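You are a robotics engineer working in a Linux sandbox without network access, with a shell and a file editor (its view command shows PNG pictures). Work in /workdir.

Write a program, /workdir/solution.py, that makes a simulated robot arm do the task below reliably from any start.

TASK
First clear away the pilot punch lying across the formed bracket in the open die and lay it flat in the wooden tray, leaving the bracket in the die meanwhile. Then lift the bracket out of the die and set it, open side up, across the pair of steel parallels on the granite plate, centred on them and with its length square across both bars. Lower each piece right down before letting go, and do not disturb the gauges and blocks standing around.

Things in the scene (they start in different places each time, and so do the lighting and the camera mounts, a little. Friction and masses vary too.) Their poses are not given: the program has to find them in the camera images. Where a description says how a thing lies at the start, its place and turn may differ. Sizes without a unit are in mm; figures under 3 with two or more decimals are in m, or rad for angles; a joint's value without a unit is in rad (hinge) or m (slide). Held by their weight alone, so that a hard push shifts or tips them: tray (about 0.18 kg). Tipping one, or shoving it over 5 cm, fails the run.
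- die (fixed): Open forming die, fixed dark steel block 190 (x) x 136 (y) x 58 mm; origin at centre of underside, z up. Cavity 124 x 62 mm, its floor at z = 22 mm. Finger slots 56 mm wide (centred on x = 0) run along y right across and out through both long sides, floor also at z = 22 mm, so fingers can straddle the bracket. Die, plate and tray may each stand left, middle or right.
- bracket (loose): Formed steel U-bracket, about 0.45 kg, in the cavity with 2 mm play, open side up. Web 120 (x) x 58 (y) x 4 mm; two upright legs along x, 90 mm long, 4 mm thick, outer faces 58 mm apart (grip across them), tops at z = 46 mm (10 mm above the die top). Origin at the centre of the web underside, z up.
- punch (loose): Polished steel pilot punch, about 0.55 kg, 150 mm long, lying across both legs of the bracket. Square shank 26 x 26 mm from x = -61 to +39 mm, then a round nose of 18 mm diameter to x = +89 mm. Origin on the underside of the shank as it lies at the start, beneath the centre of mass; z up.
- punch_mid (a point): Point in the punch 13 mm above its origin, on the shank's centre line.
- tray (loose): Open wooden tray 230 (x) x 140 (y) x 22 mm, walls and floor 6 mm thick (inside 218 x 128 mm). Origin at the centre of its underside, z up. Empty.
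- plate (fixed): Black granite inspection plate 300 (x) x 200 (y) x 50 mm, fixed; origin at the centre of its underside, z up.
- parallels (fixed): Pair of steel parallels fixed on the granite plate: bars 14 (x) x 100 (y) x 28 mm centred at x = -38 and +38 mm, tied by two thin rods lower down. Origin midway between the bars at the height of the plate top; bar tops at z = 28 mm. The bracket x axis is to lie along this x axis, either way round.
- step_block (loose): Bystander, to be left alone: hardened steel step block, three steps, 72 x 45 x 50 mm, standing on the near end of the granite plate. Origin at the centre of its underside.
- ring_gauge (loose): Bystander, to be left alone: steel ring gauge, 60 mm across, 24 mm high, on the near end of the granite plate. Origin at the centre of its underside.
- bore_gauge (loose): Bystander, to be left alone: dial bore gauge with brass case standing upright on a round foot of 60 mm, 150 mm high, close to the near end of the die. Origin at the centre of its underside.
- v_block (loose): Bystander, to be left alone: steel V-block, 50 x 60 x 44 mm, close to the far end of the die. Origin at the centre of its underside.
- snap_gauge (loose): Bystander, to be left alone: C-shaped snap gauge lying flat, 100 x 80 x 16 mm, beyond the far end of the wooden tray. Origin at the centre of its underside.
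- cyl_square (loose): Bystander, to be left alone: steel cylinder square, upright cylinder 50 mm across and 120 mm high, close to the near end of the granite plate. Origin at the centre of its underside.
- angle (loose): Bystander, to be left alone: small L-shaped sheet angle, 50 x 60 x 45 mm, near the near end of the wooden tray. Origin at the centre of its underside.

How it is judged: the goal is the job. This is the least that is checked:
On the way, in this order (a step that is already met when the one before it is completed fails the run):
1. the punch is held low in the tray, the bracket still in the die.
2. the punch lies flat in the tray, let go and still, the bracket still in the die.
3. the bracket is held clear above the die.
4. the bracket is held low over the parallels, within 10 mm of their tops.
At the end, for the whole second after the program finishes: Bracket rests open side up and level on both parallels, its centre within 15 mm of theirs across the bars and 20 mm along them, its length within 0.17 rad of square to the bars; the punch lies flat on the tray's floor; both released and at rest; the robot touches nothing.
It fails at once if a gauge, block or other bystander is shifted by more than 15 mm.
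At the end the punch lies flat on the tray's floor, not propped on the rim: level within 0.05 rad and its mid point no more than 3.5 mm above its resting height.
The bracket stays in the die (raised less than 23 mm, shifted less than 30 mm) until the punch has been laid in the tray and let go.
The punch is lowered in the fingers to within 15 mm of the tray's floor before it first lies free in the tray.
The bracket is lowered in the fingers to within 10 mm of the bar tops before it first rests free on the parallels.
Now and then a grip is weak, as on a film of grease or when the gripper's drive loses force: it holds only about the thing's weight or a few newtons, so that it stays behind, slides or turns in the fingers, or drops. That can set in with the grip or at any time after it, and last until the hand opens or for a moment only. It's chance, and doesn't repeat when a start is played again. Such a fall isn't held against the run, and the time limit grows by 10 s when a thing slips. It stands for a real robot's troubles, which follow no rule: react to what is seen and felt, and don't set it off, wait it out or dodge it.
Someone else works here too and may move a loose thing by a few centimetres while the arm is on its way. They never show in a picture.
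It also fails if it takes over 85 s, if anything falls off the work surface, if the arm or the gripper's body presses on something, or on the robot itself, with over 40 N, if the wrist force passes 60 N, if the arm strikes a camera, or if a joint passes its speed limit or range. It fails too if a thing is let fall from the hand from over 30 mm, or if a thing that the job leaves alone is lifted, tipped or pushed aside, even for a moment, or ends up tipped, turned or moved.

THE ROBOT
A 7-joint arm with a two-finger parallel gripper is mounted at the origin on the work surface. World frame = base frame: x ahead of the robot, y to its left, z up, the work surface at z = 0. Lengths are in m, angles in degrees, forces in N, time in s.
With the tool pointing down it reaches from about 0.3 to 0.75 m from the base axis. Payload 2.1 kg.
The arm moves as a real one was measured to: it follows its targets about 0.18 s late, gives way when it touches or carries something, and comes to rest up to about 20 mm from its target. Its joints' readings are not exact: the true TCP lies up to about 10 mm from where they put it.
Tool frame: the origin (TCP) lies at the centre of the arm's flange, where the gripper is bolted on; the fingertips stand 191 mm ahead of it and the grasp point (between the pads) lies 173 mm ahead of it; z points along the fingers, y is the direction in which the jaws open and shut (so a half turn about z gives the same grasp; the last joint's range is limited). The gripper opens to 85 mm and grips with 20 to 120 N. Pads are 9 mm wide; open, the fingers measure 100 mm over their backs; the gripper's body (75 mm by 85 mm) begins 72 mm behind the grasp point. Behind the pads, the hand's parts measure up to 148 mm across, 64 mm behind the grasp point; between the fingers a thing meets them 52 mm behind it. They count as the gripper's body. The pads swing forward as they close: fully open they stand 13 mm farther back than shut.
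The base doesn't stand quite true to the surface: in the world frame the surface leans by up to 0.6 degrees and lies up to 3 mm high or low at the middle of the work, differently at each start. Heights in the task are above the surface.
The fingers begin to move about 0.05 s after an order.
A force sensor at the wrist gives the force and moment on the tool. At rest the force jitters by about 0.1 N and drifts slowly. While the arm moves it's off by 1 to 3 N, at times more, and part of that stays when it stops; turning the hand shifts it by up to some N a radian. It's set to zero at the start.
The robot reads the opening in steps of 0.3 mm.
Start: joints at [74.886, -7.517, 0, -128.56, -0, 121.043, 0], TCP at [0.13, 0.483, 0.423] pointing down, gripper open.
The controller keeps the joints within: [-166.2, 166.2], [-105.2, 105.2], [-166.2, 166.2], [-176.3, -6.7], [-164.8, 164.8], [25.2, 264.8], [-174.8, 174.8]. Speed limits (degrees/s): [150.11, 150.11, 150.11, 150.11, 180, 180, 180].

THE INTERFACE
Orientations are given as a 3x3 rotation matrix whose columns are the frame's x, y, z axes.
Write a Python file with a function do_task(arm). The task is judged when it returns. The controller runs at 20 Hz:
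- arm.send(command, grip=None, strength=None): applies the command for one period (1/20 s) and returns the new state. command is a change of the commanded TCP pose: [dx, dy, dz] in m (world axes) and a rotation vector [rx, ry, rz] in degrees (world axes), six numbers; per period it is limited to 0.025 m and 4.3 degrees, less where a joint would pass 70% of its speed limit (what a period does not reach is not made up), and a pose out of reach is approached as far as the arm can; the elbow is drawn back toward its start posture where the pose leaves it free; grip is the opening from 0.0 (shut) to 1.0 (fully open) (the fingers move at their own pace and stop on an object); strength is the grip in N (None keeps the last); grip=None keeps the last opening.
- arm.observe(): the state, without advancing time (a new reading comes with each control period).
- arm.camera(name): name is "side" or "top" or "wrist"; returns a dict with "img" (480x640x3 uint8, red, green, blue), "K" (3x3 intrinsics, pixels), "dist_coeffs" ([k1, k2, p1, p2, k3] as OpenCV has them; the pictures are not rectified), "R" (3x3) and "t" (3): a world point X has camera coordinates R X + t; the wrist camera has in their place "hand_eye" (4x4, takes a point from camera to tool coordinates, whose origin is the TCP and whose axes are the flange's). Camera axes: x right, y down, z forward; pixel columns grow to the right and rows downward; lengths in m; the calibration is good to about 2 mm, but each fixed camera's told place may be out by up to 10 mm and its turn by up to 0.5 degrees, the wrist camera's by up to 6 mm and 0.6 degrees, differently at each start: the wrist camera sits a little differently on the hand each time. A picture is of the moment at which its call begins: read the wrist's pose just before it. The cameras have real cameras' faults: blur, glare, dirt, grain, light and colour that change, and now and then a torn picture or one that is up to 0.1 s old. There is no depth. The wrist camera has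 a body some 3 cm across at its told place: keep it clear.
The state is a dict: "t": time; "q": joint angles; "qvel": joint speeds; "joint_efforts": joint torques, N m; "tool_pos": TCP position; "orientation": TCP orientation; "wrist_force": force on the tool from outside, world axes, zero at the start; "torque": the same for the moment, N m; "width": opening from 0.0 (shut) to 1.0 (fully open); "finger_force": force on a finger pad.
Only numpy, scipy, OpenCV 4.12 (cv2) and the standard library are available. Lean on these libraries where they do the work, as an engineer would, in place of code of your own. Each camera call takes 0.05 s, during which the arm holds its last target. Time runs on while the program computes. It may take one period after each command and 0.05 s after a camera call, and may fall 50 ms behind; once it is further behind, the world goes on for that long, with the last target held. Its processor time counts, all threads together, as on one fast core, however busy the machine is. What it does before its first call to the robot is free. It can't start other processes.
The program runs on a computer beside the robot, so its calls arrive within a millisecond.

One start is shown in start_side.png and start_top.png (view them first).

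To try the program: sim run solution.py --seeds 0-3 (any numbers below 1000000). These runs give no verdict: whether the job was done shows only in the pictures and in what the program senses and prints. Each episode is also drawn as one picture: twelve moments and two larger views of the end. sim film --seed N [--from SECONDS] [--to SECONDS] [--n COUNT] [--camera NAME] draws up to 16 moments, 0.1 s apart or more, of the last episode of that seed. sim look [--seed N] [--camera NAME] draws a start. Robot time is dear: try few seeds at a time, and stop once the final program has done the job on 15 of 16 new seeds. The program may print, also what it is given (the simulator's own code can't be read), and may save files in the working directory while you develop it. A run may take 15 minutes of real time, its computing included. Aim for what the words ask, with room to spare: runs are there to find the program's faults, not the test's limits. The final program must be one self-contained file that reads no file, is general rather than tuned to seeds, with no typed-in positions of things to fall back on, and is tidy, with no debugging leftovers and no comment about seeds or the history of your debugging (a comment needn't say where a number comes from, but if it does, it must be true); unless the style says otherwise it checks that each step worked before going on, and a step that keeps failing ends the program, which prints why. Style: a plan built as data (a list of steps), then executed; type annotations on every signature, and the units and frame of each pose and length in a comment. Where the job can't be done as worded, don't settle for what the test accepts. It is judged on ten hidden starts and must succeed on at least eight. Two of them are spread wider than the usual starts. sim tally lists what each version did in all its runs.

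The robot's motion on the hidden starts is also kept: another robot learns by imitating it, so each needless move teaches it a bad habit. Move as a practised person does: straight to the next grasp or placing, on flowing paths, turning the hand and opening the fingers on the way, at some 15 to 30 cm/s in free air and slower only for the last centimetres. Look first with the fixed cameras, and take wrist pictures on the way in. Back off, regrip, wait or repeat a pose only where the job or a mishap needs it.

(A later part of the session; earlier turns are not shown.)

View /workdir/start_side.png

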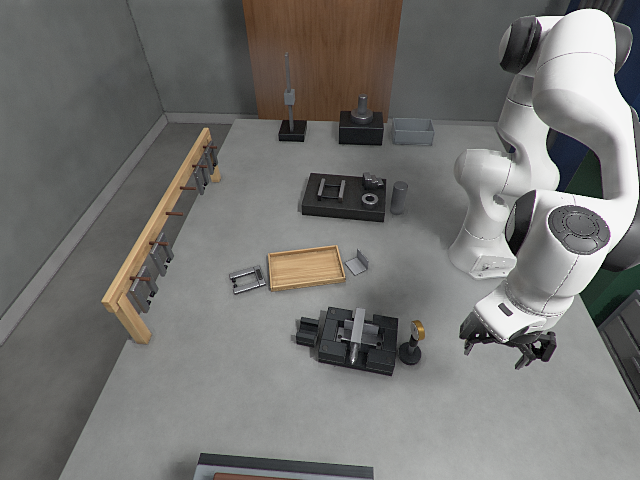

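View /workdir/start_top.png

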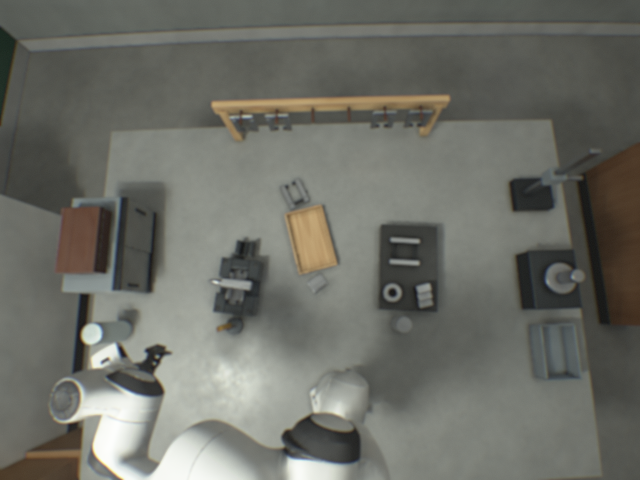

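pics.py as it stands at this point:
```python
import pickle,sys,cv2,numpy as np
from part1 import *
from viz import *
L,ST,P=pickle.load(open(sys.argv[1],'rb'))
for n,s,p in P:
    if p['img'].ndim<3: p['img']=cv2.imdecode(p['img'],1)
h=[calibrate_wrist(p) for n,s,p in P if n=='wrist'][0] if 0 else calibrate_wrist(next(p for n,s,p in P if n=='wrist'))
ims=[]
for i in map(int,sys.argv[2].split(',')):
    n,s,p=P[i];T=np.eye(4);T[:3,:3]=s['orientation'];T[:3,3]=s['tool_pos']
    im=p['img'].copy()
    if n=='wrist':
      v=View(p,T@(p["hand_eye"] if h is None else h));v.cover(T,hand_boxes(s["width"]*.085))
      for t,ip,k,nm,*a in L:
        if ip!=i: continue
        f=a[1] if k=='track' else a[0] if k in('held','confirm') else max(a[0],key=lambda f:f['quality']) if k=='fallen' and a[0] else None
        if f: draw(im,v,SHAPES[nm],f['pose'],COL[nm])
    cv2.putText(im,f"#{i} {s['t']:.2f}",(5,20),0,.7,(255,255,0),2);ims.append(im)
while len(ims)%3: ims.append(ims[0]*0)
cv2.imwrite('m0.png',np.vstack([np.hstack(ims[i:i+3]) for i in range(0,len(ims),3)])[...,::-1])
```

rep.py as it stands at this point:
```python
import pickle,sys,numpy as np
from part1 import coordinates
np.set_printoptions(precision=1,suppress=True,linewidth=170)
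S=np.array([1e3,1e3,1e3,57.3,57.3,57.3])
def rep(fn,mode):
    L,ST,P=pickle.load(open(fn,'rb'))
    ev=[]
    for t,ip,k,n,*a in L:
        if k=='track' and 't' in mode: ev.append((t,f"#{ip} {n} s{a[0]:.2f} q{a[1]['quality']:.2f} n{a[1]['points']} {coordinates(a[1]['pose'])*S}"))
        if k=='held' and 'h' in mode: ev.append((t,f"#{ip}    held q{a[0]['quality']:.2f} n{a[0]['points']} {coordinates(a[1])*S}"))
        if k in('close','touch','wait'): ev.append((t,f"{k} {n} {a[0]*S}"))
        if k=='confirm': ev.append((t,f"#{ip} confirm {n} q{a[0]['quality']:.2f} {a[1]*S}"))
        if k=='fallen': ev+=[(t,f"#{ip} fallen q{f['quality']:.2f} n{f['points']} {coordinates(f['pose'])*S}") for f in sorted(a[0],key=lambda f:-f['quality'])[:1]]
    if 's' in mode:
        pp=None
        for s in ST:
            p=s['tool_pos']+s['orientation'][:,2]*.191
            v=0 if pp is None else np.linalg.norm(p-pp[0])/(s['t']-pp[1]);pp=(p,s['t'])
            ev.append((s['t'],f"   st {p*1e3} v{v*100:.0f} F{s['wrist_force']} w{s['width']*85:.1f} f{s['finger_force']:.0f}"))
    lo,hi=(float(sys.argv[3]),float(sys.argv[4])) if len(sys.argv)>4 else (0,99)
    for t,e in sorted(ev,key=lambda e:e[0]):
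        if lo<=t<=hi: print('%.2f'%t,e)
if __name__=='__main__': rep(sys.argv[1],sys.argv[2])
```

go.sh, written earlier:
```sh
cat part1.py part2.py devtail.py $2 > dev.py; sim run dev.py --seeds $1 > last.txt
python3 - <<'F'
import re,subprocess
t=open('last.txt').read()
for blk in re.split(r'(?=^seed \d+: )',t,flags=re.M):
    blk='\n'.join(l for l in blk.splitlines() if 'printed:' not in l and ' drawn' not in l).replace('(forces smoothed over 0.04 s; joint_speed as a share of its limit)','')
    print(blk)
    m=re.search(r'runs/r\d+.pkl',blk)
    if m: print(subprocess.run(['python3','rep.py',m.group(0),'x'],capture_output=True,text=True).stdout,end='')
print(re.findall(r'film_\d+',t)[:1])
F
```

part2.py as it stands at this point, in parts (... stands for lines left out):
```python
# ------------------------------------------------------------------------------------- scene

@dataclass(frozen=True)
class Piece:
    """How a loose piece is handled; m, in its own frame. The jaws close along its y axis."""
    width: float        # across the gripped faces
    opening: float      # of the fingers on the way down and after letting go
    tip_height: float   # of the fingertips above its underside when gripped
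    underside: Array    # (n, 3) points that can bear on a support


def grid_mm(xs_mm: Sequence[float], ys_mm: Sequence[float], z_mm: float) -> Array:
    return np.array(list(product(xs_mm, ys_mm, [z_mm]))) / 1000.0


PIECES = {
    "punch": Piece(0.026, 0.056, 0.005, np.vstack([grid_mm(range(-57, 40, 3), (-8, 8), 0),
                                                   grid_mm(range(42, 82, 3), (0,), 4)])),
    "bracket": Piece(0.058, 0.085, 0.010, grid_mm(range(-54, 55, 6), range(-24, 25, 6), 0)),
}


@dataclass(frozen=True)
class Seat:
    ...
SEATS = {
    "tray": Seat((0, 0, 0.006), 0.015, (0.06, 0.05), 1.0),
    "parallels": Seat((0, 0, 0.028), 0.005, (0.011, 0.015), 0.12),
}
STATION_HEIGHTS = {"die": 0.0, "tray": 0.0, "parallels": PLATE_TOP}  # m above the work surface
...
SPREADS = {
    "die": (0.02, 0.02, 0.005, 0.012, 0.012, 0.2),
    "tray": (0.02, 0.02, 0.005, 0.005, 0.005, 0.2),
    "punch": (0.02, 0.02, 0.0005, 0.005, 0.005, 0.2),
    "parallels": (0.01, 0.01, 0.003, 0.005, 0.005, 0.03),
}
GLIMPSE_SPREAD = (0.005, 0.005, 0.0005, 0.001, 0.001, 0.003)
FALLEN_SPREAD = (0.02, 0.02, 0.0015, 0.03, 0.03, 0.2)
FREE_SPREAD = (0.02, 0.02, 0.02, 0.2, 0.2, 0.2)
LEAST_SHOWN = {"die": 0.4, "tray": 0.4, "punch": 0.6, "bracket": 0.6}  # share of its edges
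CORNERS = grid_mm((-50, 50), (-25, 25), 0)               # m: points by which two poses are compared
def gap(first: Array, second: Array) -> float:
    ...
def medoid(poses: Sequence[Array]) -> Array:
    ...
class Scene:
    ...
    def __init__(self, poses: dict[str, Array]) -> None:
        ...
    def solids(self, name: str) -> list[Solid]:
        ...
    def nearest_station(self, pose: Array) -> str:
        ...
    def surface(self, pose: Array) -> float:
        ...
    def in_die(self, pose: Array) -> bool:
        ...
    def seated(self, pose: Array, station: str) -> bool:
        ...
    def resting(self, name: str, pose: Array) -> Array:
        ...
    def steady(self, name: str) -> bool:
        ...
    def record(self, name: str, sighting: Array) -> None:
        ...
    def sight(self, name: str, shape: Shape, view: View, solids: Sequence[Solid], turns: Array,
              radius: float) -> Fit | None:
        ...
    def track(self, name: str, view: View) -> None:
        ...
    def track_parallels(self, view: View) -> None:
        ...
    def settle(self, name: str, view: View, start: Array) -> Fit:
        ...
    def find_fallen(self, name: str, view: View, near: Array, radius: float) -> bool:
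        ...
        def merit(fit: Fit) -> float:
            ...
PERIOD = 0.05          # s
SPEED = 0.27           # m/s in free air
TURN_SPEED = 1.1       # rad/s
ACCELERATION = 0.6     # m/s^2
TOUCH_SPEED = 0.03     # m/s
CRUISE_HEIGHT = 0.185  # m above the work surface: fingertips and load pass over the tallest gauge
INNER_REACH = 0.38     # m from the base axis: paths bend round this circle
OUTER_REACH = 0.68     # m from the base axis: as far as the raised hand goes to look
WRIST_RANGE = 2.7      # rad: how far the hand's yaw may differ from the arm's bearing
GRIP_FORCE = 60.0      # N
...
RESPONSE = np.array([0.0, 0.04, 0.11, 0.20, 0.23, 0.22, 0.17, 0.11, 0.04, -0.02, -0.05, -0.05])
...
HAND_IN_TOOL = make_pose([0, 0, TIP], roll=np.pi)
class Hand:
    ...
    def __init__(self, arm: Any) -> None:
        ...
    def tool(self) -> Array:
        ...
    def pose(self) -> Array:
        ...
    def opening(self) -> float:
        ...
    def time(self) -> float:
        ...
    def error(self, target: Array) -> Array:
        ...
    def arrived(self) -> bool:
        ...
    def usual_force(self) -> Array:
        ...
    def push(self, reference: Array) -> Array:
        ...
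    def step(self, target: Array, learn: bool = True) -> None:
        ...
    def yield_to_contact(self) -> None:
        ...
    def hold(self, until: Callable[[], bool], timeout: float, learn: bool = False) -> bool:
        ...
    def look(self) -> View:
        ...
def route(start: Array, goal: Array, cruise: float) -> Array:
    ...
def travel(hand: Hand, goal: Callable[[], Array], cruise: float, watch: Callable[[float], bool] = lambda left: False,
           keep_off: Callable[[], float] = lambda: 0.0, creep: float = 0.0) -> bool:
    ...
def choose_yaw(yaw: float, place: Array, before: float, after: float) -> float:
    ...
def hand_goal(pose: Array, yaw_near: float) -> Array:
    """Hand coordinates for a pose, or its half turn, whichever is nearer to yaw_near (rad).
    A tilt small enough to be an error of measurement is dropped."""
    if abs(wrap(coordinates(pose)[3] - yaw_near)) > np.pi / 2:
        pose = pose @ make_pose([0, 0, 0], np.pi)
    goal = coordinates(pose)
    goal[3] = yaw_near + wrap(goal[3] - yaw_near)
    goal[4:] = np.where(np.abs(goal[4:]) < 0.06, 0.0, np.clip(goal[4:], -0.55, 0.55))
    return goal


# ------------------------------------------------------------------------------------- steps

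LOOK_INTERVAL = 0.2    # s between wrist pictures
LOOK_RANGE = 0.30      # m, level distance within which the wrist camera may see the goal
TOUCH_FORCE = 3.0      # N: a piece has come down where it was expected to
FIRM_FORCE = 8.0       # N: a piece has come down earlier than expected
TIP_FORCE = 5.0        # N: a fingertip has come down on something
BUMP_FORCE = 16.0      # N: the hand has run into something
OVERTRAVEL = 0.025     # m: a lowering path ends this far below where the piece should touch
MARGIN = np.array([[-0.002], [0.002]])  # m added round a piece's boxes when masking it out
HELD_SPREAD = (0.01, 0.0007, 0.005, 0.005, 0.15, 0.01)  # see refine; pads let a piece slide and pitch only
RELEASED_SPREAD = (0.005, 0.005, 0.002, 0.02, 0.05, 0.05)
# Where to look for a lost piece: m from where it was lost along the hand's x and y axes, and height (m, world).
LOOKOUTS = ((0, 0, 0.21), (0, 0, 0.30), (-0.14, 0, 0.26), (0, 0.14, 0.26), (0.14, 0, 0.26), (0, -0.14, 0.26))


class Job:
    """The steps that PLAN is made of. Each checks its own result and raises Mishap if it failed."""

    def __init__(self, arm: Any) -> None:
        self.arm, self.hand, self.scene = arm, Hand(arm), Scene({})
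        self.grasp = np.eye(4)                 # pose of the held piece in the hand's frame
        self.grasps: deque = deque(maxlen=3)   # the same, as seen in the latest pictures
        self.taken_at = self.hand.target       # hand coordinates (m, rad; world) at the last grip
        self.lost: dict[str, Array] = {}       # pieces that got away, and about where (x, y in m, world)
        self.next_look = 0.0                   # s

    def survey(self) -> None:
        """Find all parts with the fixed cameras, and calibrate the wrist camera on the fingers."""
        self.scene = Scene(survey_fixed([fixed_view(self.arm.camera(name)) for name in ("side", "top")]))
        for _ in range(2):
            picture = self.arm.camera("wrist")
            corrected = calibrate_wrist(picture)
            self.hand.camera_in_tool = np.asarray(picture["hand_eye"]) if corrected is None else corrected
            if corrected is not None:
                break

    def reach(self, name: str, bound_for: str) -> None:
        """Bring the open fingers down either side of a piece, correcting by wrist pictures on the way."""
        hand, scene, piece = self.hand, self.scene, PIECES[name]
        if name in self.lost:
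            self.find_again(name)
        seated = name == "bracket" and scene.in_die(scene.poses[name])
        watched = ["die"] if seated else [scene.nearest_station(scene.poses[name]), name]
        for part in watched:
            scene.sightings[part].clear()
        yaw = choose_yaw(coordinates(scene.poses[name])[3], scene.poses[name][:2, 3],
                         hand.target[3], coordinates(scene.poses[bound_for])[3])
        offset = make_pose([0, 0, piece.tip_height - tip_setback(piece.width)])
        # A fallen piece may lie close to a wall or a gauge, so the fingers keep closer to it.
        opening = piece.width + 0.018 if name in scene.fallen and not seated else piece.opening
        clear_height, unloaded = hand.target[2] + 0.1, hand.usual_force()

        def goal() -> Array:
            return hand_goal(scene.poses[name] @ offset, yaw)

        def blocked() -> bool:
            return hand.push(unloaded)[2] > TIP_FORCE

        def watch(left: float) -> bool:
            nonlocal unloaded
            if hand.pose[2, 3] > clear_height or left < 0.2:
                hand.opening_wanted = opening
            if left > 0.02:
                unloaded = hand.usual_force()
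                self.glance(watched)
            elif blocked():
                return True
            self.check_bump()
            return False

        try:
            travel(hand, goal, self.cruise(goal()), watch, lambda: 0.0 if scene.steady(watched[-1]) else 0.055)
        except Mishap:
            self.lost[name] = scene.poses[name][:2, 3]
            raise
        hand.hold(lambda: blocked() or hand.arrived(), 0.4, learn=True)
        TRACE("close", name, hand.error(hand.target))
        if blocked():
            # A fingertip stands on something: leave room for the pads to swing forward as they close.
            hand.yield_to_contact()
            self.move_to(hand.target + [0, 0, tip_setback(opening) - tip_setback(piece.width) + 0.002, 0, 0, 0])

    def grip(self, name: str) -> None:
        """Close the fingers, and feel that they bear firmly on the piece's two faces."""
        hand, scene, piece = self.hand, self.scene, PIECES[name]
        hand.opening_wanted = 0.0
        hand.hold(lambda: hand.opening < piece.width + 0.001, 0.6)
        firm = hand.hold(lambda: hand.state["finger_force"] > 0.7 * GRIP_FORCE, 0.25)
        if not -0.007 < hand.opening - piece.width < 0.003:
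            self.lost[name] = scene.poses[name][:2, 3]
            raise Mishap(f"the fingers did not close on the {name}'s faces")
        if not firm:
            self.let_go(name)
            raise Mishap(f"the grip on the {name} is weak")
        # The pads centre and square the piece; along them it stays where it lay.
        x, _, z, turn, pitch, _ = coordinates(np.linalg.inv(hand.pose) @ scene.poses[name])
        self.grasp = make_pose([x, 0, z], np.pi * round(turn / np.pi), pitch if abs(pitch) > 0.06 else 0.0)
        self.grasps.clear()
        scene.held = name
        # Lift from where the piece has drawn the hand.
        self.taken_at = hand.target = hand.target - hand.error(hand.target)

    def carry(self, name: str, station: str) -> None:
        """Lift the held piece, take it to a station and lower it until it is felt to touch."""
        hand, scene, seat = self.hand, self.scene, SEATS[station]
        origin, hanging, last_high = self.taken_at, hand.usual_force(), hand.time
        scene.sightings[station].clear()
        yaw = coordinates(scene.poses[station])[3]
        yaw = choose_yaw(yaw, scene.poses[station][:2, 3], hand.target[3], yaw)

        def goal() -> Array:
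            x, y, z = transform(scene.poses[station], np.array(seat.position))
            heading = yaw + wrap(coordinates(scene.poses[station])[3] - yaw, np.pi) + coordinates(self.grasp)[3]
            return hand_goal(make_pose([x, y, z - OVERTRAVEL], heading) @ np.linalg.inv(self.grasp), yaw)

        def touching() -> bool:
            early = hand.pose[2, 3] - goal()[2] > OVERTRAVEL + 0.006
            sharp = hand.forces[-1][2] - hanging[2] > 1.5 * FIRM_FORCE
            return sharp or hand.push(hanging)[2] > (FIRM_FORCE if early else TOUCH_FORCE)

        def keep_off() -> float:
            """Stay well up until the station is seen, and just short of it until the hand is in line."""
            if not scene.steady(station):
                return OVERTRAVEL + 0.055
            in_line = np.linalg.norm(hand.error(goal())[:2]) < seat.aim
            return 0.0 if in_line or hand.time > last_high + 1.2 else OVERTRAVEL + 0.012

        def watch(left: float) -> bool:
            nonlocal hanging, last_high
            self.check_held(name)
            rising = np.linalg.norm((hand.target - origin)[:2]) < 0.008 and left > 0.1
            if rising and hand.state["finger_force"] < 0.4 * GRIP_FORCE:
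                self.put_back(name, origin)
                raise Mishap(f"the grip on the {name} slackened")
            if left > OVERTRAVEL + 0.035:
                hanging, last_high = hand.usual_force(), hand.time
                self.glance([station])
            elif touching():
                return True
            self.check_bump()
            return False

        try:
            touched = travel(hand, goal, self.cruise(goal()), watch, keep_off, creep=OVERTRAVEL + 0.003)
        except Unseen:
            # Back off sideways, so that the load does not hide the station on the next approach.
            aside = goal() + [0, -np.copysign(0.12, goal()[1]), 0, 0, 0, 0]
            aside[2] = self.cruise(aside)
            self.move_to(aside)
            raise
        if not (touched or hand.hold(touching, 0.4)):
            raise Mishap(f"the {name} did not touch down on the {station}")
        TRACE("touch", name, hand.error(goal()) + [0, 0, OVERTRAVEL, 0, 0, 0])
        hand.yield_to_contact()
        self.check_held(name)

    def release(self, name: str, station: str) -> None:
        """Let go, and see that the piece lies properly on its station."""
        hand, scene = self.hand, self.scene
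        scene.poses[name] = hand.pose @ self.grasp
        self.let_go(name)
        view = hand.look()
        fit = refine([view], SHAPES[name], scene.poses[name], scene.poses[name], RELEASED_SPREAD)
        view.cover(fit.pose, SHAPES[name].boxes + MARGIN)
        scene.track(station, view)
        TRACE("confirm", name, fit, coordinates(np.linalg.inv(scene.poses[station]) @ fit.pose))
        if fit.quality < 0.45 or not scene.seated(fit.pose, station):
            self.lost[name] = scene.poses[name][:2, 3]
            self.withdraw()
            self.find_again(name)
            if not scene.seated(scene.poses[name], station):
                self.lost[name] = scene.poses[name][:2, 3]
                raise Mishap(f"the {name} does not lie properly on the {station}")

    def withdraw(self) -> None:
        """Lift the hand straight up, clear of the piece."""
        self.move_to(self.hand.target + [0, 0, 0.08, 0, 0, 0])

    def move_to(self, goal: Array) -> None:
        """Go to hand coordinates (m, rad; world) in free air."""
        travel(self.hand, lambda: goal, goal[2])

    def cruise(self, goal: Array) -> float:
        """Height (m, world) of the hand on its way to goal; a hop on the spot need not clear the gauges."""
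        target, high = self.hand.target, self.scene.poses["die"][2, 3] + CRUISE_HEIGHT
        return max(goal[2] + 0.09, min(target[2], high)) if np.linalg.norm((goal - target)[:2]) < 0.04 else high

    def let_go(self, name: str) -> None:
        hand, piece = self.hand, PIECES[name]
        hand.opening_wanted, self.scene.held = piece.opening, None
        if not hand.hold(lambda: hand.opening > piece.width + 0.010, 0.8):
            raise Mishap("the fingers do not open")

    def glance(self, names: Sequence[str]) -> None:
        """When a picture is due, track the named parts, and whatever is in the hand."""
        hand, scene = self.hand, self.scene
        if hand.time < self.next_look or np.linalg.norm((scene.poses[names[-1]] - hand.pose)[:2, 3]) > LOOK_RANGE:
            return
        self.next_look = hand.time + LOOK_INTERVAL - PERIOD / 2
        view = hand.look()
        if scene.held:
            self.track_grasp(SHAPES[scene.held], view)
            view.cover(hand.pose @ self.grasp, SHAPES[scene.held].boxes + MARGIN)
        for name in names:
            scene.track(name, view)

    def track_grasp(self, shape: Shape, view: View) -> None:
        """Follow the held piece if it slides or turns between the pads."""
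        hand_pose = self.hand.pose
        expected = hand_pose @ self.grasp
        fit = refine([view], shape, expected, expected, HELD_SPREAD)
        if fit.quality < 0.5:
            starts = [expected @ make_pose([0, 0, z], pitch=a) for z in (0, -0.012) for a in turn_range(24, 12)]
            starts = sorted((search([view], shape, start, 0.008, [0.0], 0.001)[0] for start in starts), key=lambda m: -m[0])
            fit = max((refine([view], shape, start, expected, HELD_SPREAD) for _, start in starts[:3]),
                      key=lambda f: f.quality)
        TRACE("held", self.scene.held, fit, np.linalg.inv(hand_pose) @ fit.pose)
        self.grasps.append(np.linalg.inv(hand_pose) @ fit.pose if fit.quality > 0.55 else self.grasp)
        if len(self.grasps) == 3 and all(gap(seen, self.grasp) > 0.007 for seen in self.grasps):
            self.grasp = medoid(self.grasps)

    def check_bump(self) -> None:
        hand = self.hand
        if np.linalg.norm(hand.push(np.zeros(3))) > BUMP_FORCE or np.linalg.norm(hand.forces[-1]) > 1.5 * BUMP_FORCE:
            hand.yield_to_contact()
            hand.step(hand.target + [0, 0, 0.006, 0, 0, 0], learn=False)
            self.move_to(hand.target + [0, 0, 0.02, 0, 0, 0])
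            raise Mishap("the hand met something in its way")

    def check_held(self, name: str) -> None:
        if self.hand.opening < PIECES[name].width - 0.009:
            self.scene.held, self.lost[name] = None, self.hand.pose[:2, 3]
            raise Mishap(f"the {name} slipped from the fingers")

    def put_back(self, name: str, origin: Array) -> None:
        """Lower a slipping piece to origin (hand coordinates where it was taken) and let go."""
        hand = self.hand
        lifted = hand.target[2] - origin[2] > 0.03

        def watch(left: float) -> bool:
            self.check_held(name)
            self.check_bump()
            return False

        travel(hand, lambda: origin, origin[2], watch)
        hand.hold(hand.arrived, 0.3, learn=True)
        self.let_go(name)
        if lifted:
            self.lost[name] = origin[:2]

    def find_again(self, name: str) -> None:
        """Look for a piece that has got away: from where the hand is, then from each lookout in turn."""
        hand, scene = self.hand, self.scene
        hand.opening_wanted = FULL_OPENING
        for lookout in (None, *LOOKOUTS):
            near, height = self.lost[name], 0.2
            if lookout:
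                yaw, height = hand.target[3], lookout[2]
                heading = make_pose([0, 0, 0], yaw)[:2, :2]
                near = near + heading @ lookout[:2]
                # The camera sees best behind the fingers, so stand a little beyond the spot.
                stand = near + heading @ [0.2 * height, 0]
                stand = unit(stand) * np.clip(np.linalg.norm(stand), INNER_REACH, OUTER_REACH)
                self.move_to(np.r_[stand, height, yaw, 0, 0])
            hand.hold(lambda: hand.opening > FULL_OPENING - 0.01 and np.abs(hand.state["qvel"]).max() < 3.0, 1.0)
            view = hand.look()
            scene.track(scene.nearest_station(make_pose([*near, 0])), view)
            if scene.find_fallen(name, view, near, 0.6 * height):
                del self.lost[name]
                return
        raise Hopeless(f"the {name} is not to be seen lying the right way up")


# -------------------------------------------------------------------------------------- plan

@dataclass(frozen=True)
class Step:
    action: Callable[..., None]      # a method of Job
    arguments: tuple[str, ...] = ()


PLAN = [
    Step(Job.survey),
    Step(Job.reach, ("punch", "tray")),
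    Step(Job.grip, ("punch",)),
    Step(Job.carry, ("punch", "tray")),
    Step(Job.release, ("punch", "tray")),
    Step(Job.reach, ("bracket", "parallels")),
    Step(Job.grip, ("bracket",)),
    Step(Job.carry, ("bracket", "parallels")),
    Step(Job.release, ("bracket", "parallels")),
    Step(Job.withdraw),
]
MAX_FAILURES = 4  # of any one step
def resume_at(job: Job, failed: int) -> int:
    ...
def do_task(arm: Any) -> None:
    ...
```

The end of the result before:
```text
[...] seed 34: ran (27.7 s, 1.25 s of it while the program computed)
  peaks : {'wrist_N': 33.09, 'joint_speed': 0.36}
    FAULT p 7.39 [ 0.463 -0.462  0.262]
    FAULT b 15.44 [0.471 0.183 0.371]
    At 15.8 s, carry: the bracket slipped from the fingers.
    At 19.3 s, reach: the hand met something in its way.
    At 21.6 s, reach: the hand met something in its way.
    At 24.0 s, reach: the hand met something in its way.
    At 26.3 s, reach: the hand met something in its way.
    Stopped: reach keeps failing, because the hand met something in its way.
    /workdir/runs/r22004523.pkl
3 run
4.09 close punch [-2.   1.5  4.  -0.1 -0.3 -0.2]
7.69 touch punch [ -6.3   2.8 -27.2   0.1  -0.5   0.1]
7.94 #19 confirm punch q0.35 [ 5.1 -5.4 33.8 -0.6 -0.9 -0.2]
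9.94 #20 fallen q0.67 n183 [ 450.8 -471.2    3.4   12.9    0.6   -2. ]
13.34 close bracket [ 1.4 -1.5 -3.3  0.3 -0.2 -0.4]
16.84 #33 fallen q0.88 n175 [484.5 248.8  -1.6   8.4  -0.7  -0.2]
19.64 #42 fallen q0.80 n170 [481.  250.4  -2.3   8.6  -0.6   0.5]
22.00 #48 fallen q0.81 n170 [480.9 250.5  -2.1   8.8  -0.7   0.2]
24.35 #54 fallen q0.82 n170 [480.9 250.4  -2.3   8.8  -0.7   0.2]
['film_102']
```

```bash
cd /workdir && python3 pics.py runs/r22004523.pkl 33,40,42; python3 rep.py runs/r22004523.pkl s 18.2 19.1; python3 rep.py runs/r22006201.pkl th 31 37
```

View /workdir/m0.png

View /workdir/pics/film_102_31.png

```text
18.24    st [476.4 242.8 117.7] v28 F[ 0.5 -0.1  0.5] w76.1 f0
18.29    st [474.1 242.7 103. ] v30 F[-0.1 -0.9  0.1] w76.1 f0
18.34    st [472.7 243.3  89. ] v28 F[ 0.2 -0.7 -0.6] w76.1 f0
18.44    st [472.2 245.7  62.2] v27 F[-0.7  0.7 -0.4] w76.1 f0
18.49    st [471.7 246.4  50.4] v24 F[-0.5  0.2 -0.4] w76.1 f0
18.54    st [471.4 246.9  40.2] v20 F[-0.8 -0.3 -1. ] w76.1 f0
18.64    st [471.8 247.2  24.3] v16 F[ 0.2  0.4 -1.1] w76.1 f0
18.69    st [472.3 247.4  19. ] v11 F[-0.1 -0.3 -0.5] w76.1 f0
18.74    st [473.2 247.9  16.8] v5 F[-12.7  -8.2  22.8] w76.1 f11
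18.79    st [473.4 247.7  17.6] v2 F[-4.3 -2.5  5.8] w76.1 f3
18.84    st [474.  247.5  17.7] v1 F[-3.3 -2.   5.1] w76.1 f2
18.89    st [474.1 247.6  17.8] v0 F[-3.1 -2.9  3.8] w76.1 f2
18.94    st [474.3 247.6  18.1] v1 F[-1.  -1.4  1. ] w76.1 f1
18.99    st [474.9 247.8  18.5] v1 F[-0.1 -0.  -0.5] w76.1 f0
19.04    st [475.7 248.2  19. ] v2 F[ 0.3 -0.1 -0.5] w76.1 f0
19.09    st [476.8 249.   19.8] v3 F[ 0.3  0.  -0.4] w76.1 f0
31.00 #64 tray s0.82 q0.91 n118 [562.9  50.8   8.7  42.9  -0.   -0. ]
31.00 #64 bracket s0.55 q0.79 n165 [507.8   0.4  23.9 132.    1.8 -23.2]
31.20 #65 tray s0.79 q0.81 n120 [563.8  52.3   7.5  42.8  -0.   -0.2]
31.20 #65 bracket s0.59 q0.71 n169 [508.    1.   24.4 132.3   1.4 -23.1]
31.70 close bracket [-0.5 -0.5 -3.5 -0.1  0.   0.6]
32.35 #66    held q0.68 n112 [  -1.9    1.6   -9.6 -179.8   -0.3    0. ]
32.55 #67    held q0.68 n112 [  -1.9    1.6   -9.6 -179.8   -0.3    0. ]
32.75 #68    held q0.67 n112 [  -1.9    1.6   -9.7 -179.8   -0.1    0. ]
32.95 #69    held q0.63 n112 [  -2.1    1.6   -9.6 -179.7   -0.5    0. ]
33.15 #70    held q0.49 n124 [  -1.9    1.7  -15.6 -179.8    0.9    0.1]
33.35 #71    held q0.54 n125 [  -1.3   -0.9  -14.  -179.3    0.6   -0.1]
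33.55 #72    held q0.54 n125 [  -1.2   -0.9  -14.2 -179.4    0.7   -0.1]
33.75 #73    held q0.54 n123 [  -1.3   -0.8  -14.3 -179.4    0.7   -0.1]
33.95 #74    held q0.47 n107 [  -1.6    0.6   -8.4 -179.8    1.3    0. ]
34.15 #75    held q0.47 n125 [  -1.5   -0.5  -14.1 -179.7    0.5   -0.1]
34.15 #75 parallels s0.54 q0.55 n61 [ 575.  -279.8   55.   -19.4   -0.    -0. ]
34.35 #76    held q0.50 n125 [  -1.7   -0.6  -13.4 -179.5    0.1   -0.1]
34.35 #76 parallels s0.16 q0.77 n26 [ 573.7 -281.1   55.   -19.4    0.    -0. ]
34.55 #77    held q0.52 n125 [  -1.7   -0.6  -13.3 -179.5    0.2   -0.1]
34.75 #78    held q0.50 n107 [  -1.9    0.9   -7.9 -180.     0.9    0. ]
34.75 #78 parallels s0.09 q0.94 n19 [ 573.1 -278.    55.   -19.4   -0.    -0. ]
34.95 #79    held q0.48 n107 [  -1.9    1.1   -7.3 -180.     1.2    0. ]
34.95 #79 parallels s0.11 q0.92 n22 [ 573.3 -278.    55.   -19.4   -0.    -0. ]
35.50 touch bracket [ -0.4   0.9 -11.3  -0.2  -0.3   0.1]
35.70 #80 parallels s0.19 q0.92 n35 [ 573.3 -277.1   54.9  -19.3   -0.    -0. ]
35.70 #80 confirm bracket q0.39 [   2.6   -1.4   38.8 -179.3    0.3    0.4]
36.85 #81 parallels s0.26 q0.49 n208 [ 573.  -278.5   54.8  -19.4   -0.    -0. ]
36.85 #81 fallen q0.79 n170 [ 578.3 -279.6   84.3  162.4    1.1   -0.4]
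```

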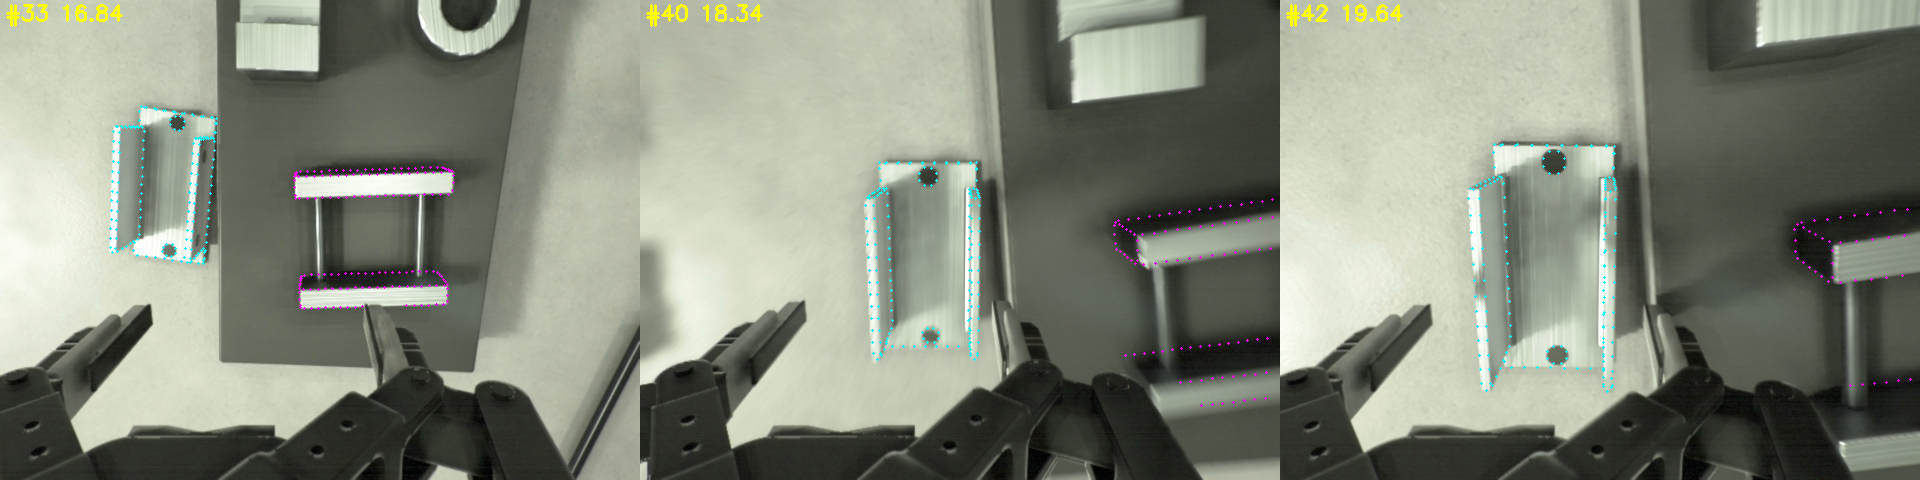

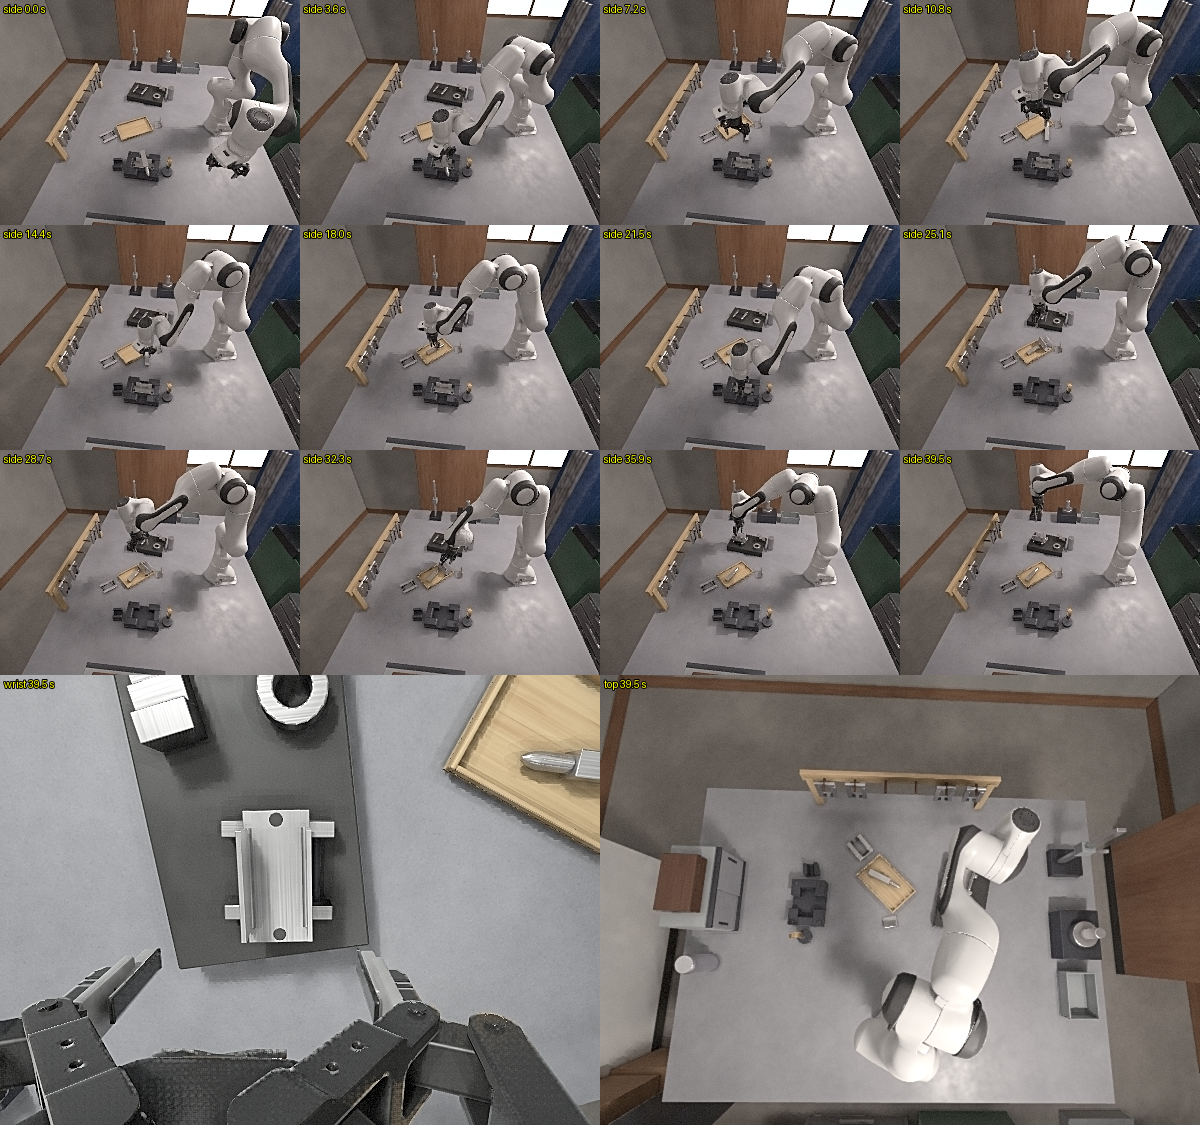

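```bash
cd /workdir && python3 - <<'E'
s=open('part2.py').read()
s=s.replace('''    tip_height: float   # of the fingertips above its underside when gripped
''','''    tip_height: float   # of the fingertips above its underside when gripped
    high_grip: float    # the same, as high as still gives a sure grip
''')
s=s.replace('''    "punch": Piece(0.026, 0.056, 0.005, np.vstack([grid_mm(range(-57, 40, 3), (-8, 8), 0),
                                                   grid_mm(range(42, 82, 3), (0,), 4)])),
    "bracket": Piece(0.058, 0.085, 0.010, grid_mm''','''    "punch": Piece(0.026, 0.056, 0.005, 0.006, np.vstack([grid_mm(range(-57, 40, 3), (-8, 8), 0),
                                                          grid_mm(range(42, 82, 3), (0,), 4)])),
    "bracket": Piece(0.058, 0.085, 0.010, 0.028, grid_mm''')
s=s.replace('''        offset = make_pose([0, 0, piece.tip_height - tip_setback(piece.width)])
        # A fallen piece may lie close to a wall or a gauge, so the fingers keep closer to it.
        opening = piece.width + 0.018 if name in scene.fallen and not seated else piece.opening
''','''        # A fallen piece may lie close to a wall or a gauge, so the fingers keep closer to it and higher up.
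        astray = name in scene.fallen and not seated
        opening, tip_height = (piece.width + 0.018, piece.high_grip) if astray else (piece.opening, piece.tip_height)
        offset = make_pose([0, 0, tip_height - tip_setback(piece.width)])
''')
s=s.replace('''    def withdraw(self) -> None:
        """Lift the hand straight up, clear of the piece."""
        self.move_to(self.hand.target + [0, 0, 0.08, 0, 0, 0])
''','''    def withdraw(self, name: str) -> None:
        """Lift the hand straight up until it is clear of a piece."""
        rise = self.scene.poses[name][2, 3] + 0.085 - self.hand.target[2]
        if rise > 0.02:
            self.move_to(self.hand.target + [0, 0, rise, 0, 0, 0])
''')
s=s.replace("            self.withdraw()\n","            self.withdraw(name)\n").replace("Step(Job.withdraw),",'Step(Job.withdraw, ("bracket",)),')
open('part2.py','w').write(s)
E
cat t1.py; bash go.sh 34 fault.py
```

```text
import pickle,time,sys,glob
import part1
from part1 import *
from viz import *
np.set_printoptions(precision=0,suppress=True,linewidth=170)
SC={};part1.TRACE=lambda k,n,s:SC.update({n[:3]:round(s,2)})
D=[pickle.load(open(f,'rb')) for f in sorted(glob.glob('data/x*.pkl'))+sorted(glob.glob('data/s*.pkl'))]
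for r in('r21929043','r21932378','r21929813'):
    P=pickle.load(open(f'runs/{r}.pkl','rb'))[2];D.insert(40,{n:[dict(p,img=cv2.imdecode(p['img'],1))] for n,s,p in P[:3]})
ims=[]
for i,d in enumerate(D):
    t=time.process_time();vs=[fixed_view(d[n][0]) for n in('side','top')]
    try:r=survey_fixed(vs)
    except Mishap as e: print(i,e,SC);r={}
    h=calibrate_wrist(d['wrist'][0])
    if r:print(i,'%.2f'%(time.process_time()-t),*SC.values(),None if h is None else (h-d['wrist'][0]['hand_eye'])[:3,3]*1000,coordinates(np.linalg.inv(r['die'])@r['punch'])[[0,1,3]]*[1000,1000,57.3],coordinates(np.linalg.inv(r['plate'])@r['parallels'])[[0,1,3]]*[1000,1000,57.3],np.array([coordinates(r[k])[3]*57.3 for k in('die','tray','plate')]))
    im=d['top'][0]['img'][160:370,160:500].copy()
    for k in r:
        if k!='bracket':
            m=im.copy();draw(m,vs[1],SHAPES[k],r[k],COL[k],off=(160,160));im=cv2.addWeighted(im,.6,m,.4,0)
    cv2.putText(im,str(i),(3,15),0,.6,(255,255,0),2);ims.append(im)
cv2.imwrite('m0.png',np.vstack([np.hstack(ims[i:i+6]) for i in range(0,48,6)])[...,::-1])

seed 34: ran (30.79 s, 1.34 s of it while the program computed)
  peaks : {'wrist_N': 33.54, 'joint_speed': 0.36}
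    FAULT p 7.39 [ 0.463 -0.462  0.262]
    FAULT b 15.48 [0.472 0.185 0.371]
    At 15.9 s, carry: the bracket slipped from the fingers.
    At 19.4 s, grip: the fingers did not close on the bracket's faces.
    At 22.9 s, grip: the fingers did not close on the bracket's faces.
    At 25.8 s, grip: the fingers did not close on the bracket's faces.
    At 29.4 s, grip: the fingers did not close on the bracket's faces.
    Stopped: grip keeps failing, because the fingers did not close on the bracket's faces.
    /workdir/runs/r22015149.pkl
1 run
4.09 close punch [-2.   1.5  4.  -0.1 -0.3 -0.2]
7.69 touch punch [ -6.3   2.8 -27.2   0.   -0.5   0.2]
7.94 #19 confirm punch q0.46 [ 5.  -5.2 35.2  0.4 -1.1 -0.1]
9.99 #20 fallen q0.68 n183 [ 450.8 -471.1    3.7   12.5    0.7   -2. ]
13.38 close bracket [ 1.6 -1.6 -3.2  0.2 -0.2 -0.3]
16.88 #33 fallen q0.80 n175 [472.6 254.3  -1.4   9.1  -0.5  -0.4]
18.68 close bracket [  9.4   2.8 -14.3  -0.3  -0.6  -0.8]
20.38 #41 fallen q0.54 n105 [475.3 256.    0.2   9.8  -0.3   0.5]
20.38 #41 fallen q0.73 n110 [466.8 254.5   0.1  10.2  -1.4   0.3]
22.70 close bracket [ -4.2  -1.9 -17.4  -3.    0.4  -0.4]
23.95 #51 fallen q0.85 n112 [474.7 261.8  -2.2  11.1  -0.4   0.6]
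25.53 close bracket [  3.2  -2.4 -21.3   1.5   0.4  -0.2]
26.78 #57 fallen q0.83 n113 [482.4 262.   -2.3  12.3  -0.5   0.1]
29.18 close bracket [ -4.3   0.6 -16.1   0.5   0.4  -0.1]
['film_103']
```

```bash
cd /workdir && python3 pics.py runs/r22015149.pkl 39,41,51; python3 rep.py runs/r22015149.pkl s 18.2 19.6; cp m0.png m1.png; python3 t1.py
```

View /workdir/m1.png

```text
18.27    st [464.  247.9 116. ] v29 F[-0.5 -0.9 -0.2] w76.1 f0
18.32    st [461.5 247.6 102.1] v28 F[-0.1 -0.4 -1.2] w76.1 f0
18.38    st [460.2 248.1  89.1] v26 F[ 0.   0.1 -0.7] w76.1 f0
18.48    st [459.7 250.6  65.8] v23 F[-0.1  0.6 -0.6] w76.1 f0
18.52    st [459.2 251.5  56.2] v19 F[-0.3 -0.3 -1.3] w76.1 f0
18.57    st [459.1 252.1  48.2] v16 F[-0.2  0.8 -1.2] w76.1 f0
18.62    st [459.4 252.5  41.5] v13 F[-3.  -0.7 12. ] w76.1 f9
18.68 close bracket [  9.4   2.8 -14.3  -0.3  -0.6  -0.8]
18.68    st [459.9 252.6  41.5] v1 F[-7.8 -3.2 11. ] w76.1 f5
18.73    st [460.7 252.7  41.8] v2 F[-4.6 -1.1  8. ] w76.1 f4
18.77    st [460.9 253.   41.8] v1 F[-6.5 -4.9 11.3] w76.1 f6
18.82    st [460.9 253.   42. ] v1 F[-1.4 -0.8  2.8] w76.1 f1
18.88    st [461.  252.9  42.1] v0 F[-1.5 -1.3  3.6] w76.1 f2
18.93    st [461.1 253.   42.1] v0 F[-2.2 -1.5  4.5] w76.1 f2
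18.98    st [461.1 253.   42.1] v0 F[-2.9 -1.9  5.5] w76.1 f3
19.02    st [461.4 255.3  43.7] v6 F[-6.2  2.3 10.5] w70.3 f5
19.07    st [461.  259.   45.9] v9 F[-4.5  2.6  9.2] w62.6 f5
19.12    st [460.6 262.5  47.6] v8 F[-6.   5.   9.8] w55.4 f5
19.18    st [460.  266.1  49. ] v8 F[-6.4  6.5 10.2] w47.7 f5
19.23    st [459.5 269.6  50.2] v7 F[-4.2  6.1 10.2] w40.3 f5
19.27    st [459.5 272.4  51.1] v6 F[-1.9  4.7  6.5] w32.8 f3
19.32    st [460.  273.1  51.6] v2 F[0.  3.2 1.5] w25.4 f0
19.38    st [460.9 270.6  50.7] v6 F[-0.1  1.4  0.9] w17.9 f0
19.43    st [462.2 266.2  48.7] v10 F[-0.1  0.1 -0.3] w10.5 f0
19.48    st [463.3 261.7  46.3] v10 F[ 0.5 -0.2 -0.5] w16.3 f0
19.52    st [464.1 258.1  44. ] v9 F[ 0.1 -0.1 -0.6] w23.7 f0
19.57    st [464.5 255.8  42.1] v6 F[ 0.5 -0.5 -0.1] w31.2 f0
0 0.17 0.68 0.57 0.43 0.28 0.42 [-2.  3. -1.] [-19.   4.  73.] [ 40.   9. -11.] [20. 15.  6.]
1 0.16 0.56 0.58 0.45 0.2 0.39 [-3. -0. -0.] [  2.   0. 118.] [ 42.   6. -10.] [-26. -11.  14.]
2 0.19 0.46 0.37 0.49 0.23 0.35 [ 4.  1. -3.] [-21.   1. 113.] [56.  3. 20.] [-11. -10.   3.]
3 0.18 0.54 0.55 0.57 0.31 0.46 [-2.  1.  1.] [-7.  3. 89.] [ 59. -14.  21.] [ 5. 10. -5.]
4 0.15 0.61 0.44 0.57 0.27 0.45 [2. 6. 0.] [ -1.   2. 102.] [57. -5.  6.] [ 0. 15.  1.]
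5 0.19 0.67 0.53 0.48 0.32 0.41 [1. 1. 1.] [-4. -0. 65.] [ 45.  -7. -14.] [ -4. -25. -11.]
6 0.15 0.74 0.55 0.56 0.3 0.4 [-2. -1.  1.] [13.  0. 74.] [ 62.  17. -10.] [-20.   4.  -3.]
7 0.16 0.59 0.51 0.51 0.25 0.36 [ 0.  2. -3.] [ -9. -13.  79.] [ 53. -25. -16.] [ 14. -16.  17.]
8 0.19 0.58 0.39 0.64 0.3 0.39 [-3.  1.  2.] [ 11.  -6. 110.] [ 67. -12. -20.] [  0. -14.   7.]
9 0.15 0.69 0.49 0.62 0.32 0.38 [ 3.  6. -0.] [-5.  1. 69.] [ 49. -18.  -4.] [-10.   0.  -0.]
10 0.18 0.66 0.49 0.62 0.29 0.44 [-3. -0. -4.] [-13.   4.  65.] [48. 14. -6.] [-9.  3. 13.]
11 0.15 0.61 0.53 0.6 0.35 0.47 [-1.  2. -0.] [10. -5. 89.] [ 61. -20. -14.] [10. 11. 16.]
12 0.18 0.58 0.51 0.56 0.25 0.44 [2. 4. 1.] [-18.   5. 102.] [ 50. -23. -10.] [-26.  19.  -8.]
13 0.19 0.61 0.49 0.55 0.25 0.48 [-1.  1. -4.] [ 18.  -7. 111.] [ 67. -19.  -6.] [ 11. -29.   0.]
14 0.15 0.66 0.65 0.5 0.31 0.46 [ 6.  1. -1.] [ 10.  -4. 112.] [63. 13. 14.] [  6.   6. -11.]
15 0.19 0.58 0.45 0.54 0.3 0.48 [ 3.  0. -7.] [15.  2. 73.] [ 62. -13. -15.] [ 19. -19.  -3.]
16 0.18 0.56 0.55 0.57 0.22 0.52 [ 3.  1. -6.] [ -7.   1. 113.] [ 61. -11.  10.] [ -9. -10.  -3.]
17 0.20 0.65 0.57 0.52 0.22 0.43 [ 6. -3. -2.] [  6.   2. 106.] [46. 26. 13.] [ 25. -20.   1.]
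18 0.17 0.62 0.51 0.52 0.26 0.48 [ 2. -2. -2.] [  1.   6. 119.] [ 55. -18.  -4.] [-16.  20.  14.]
19 0.16 0.63 0.57 0.42 0.22 0.33 [-5.  2.  1.] [-7. -8. 65.] [ 45. -18.   5.] [-20.  20. -17.]
20 0.18 0.53 0.52 0.51 0.26 0.49 [ 2. -2. -2.] [-15.   3.  72.] [43. 19. -9.] [10. -0. -4.]
21 0.19 0.49 0.47 0.48 0.32 0.46 [-1.  2. -4.] [ 4. -6. 95.] [58. 21. -7.] [-16.   9. -15.]
22 0.17 0.45 0.47 0.57 0.21 0.36 [-0.  0.  2.] [-10.   4.  73.] [ 57.  24. -13.] [-19. -14.  -7.]
23 0.19 0.62 0.46 0.54 0.28 0.38 [4. 4. 2.] [ -8.   1. 102.] [48.  7.  1.] [ 5. 10. -4.]
24 0.20 0.67 0.54 0.53 0.29 0.41 [1. 3. 0.] [-15.  -7.  77.] [55. 26.  9.] [-19.  14.  12.]
25 0.20 0.64 0.41 0.58 0.24 0.43 [-3.  1. -4.] [-14.  -9.  80.] [47. 25. -2.] [ 10. -20.   3.]
26 0.17 0.65 0.56 0.46 0.26 0.43 [-1. -1. -2.] [ 7. -1. 78.] [ 46.  18. -22.] [ 29. -21.  15.]
27 0.22 0.59 0.54 0.51 0.25 0.54 [-1. -1. -3.] [-3. -0. 65.] [ 55. -13.   3.] [ 25. -19.  10.]
28 0.20 0.62 0.52 0.46 0.25 0.36 [-2. -2. -3.] [-7. -5. 82.] [ 45.  -7. -12.] [21. 26. -5.]
29 0.15 0.66 0.56 0.44 0.31 0.5 [-2.  6. -2.] [-6.  1. 64.] [ 50. -15. -11.] [-5. 15.  0.]
30 0.20 0.7 0.51 0.55 0.28 0.35 [ 5.  4. -1.] [-17.  -5. 118.] [ 51.  21. -22.] [-5. -9. 12.]
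31 0.16 0.74 0.5 0.63 0.31 0.4 [ 3. -1. -3.] [-16.  -4.  79.] [ 61. -24.   7.] [-21.  11.   3.]
32 0.19 0.66 0.39 0.51 0.24 0.3 [5. 0. 1.] [-10.  -6. 113.] [ 42.  16. -20.] [ 5. 10. 13.]
33 0.17 0.69 0.5 0.47 0.33 0.52 [1. 3. 1.] [19. -8. 97.] [65. 21. -4.] [21. 25. 15.]
34 0.16 0.42 0.58 0.44 0.34 0.46 [ 4. -4. -4.] [-15.  -1.  66.] [ 61. -58.  -6.] [15. -9.  6.]
35 0.15 0.52 0.53 0.5 0.3 0.45 [-1. -1. -6.] [-9. -4. 82.] [61.  6. -9.] [ 26. -20.  -0.]
36 0.19 0.67 0.48 0.43 0.3 0.44 [ 2. -4. -3.] [-10.   2. 113.] [59.  3.  2.] [ -5. -20. -10.]
37 0.19 0.65 0.5 0.46 0.24 0.42 [ 6.  3. -2.] [ -9.   6. 104.] [ 42. -18.  -3.] [ 9. 16. -5.]
38 0.18 0.59 0.46 0.54 0.29 0.42 [ 4. -5.  3.] [13.  4. 82.] [ 46. -12.   2.] [ 26. -14. -11.]
39 0.19 0.65 0.43 0.54 0.24 0.47 [-2. -1.  1.] [19. -6. 63.] [44.  8. 10.] [-25. -20.  -9.]
40 0.19 0.55 0.46 0.34 0.3 0.44 [ 4. -0.  4.] [ 4. -6. 70.] [63. -8.  3.] [-7.  6.  4.]
41 0.18 0.53 0.48 0.59 0.33 0.37 [-3. -0.  2.] [-12.  -4. 119.] [ 54. -23.   9.] [-10.  11.  13.]
42 0.15 0.62 0.59 0.49 0.22 0.37 [-3.  1.  3.] [10. -1. 69.] [53. -4. -5.] [-24.  14.   2.]
43 0.20 0.59 0.45 0.55 0.25 0.29 [-3.  2.  1.] [-3.  6. 63.] [ 58.   8. -17.] [-26. -29.   8.]
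44 0.18 0.61 0.54 0.55 0.28 0.41 [-2. -3. -0.] [ -5. -11. 105.] [64.  3.  6.] [25.  1. -3.]
45 0.17 0.68 0.47 0.48 0.27 0.42 [-3. -3. -4.] [11. -6. 73.] [ 57. -24.  17.] [-19.  -9.  12.]
46 0.18 0.51 0.51 0.61 0.26 0.38 [2. 0. 3.] [27. -3. 96.] [48. 14. 14.] [-16.   4. -14.]
47 0.18 0.57 0.42 0.51 0.28 0.47 [-4.  2. -3.] [  1.   2. 118.] [ 43.  -1. -19.] [-26.   0. -13.]
48 0.15 0.7 0.5 0.52 0.3 0.39 [0. 4. 2.] [-16.   9.  77.] [ 44. -15.  11.] [-14.  19. -17.]
49 0.16 0.56 0.57 0.54 0.29 0.43 [-2.  2.  1.] [ 19.  -6. 113.] [64. 16. 12.] [ 21. -25.   7.]
50 0.15 0.59 0.57 0.59 0.27 0.36 [ 1. -5.  3.] [-6. -2. 78.] [ 60. -14. -19.] [-25.  20.  -5.]
51 0.18 0.66 0.4 0.58 0.22 0.43 [-4.  2. -2.] [ 8. -7. 81.] [ 45. -19.   9.] [-24. -20. -15.]
52 0.15 0.59 0.59 0.58 0.29 0.39 [1. 1. 3.] [ 8.  1. 62.] [57. -5.  8.] [  5.   0. -12.]
53 0.15 0.69 0.61 0.44 0.27 0.37 [ 5.  2. -3.] [ 1.  1. 90.] [40. 12.  0.] [-11. -15. -16.]
54 0.15 0.64 0.5 0.56 0.22 0.47 [ 1.  1. -5.] [ 18.  -3. 103.] [45. -5. 20.] [-24.  -0. -11.]
55 0.20 0.7 0.61 0.49 0.27 0.42 [0. 2. 4.] [12. -2. 71.] [54. -7. 18.] [-9. 20. -6.]
56 0.20 0.67 0.5 0.61 0.32 0.43 [-0. -1.  0.] [11. -0. 73.] [ 55.  -4. -21.] [-15. -11.  11.]
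57 0.15 0.67 0.63 0.59 0.27 0.41 [-1. -2.  0.] [  3.   2. 114.] [ 51.   7. -17.] [ 16. -14.  -4.]
58 0.20 0.63 0.56 0.48 0.28 0.36 [1. 3. 1.] [ -5.   2. 104.] [50.  3. 14.] [ 16. -25.  14.]
```

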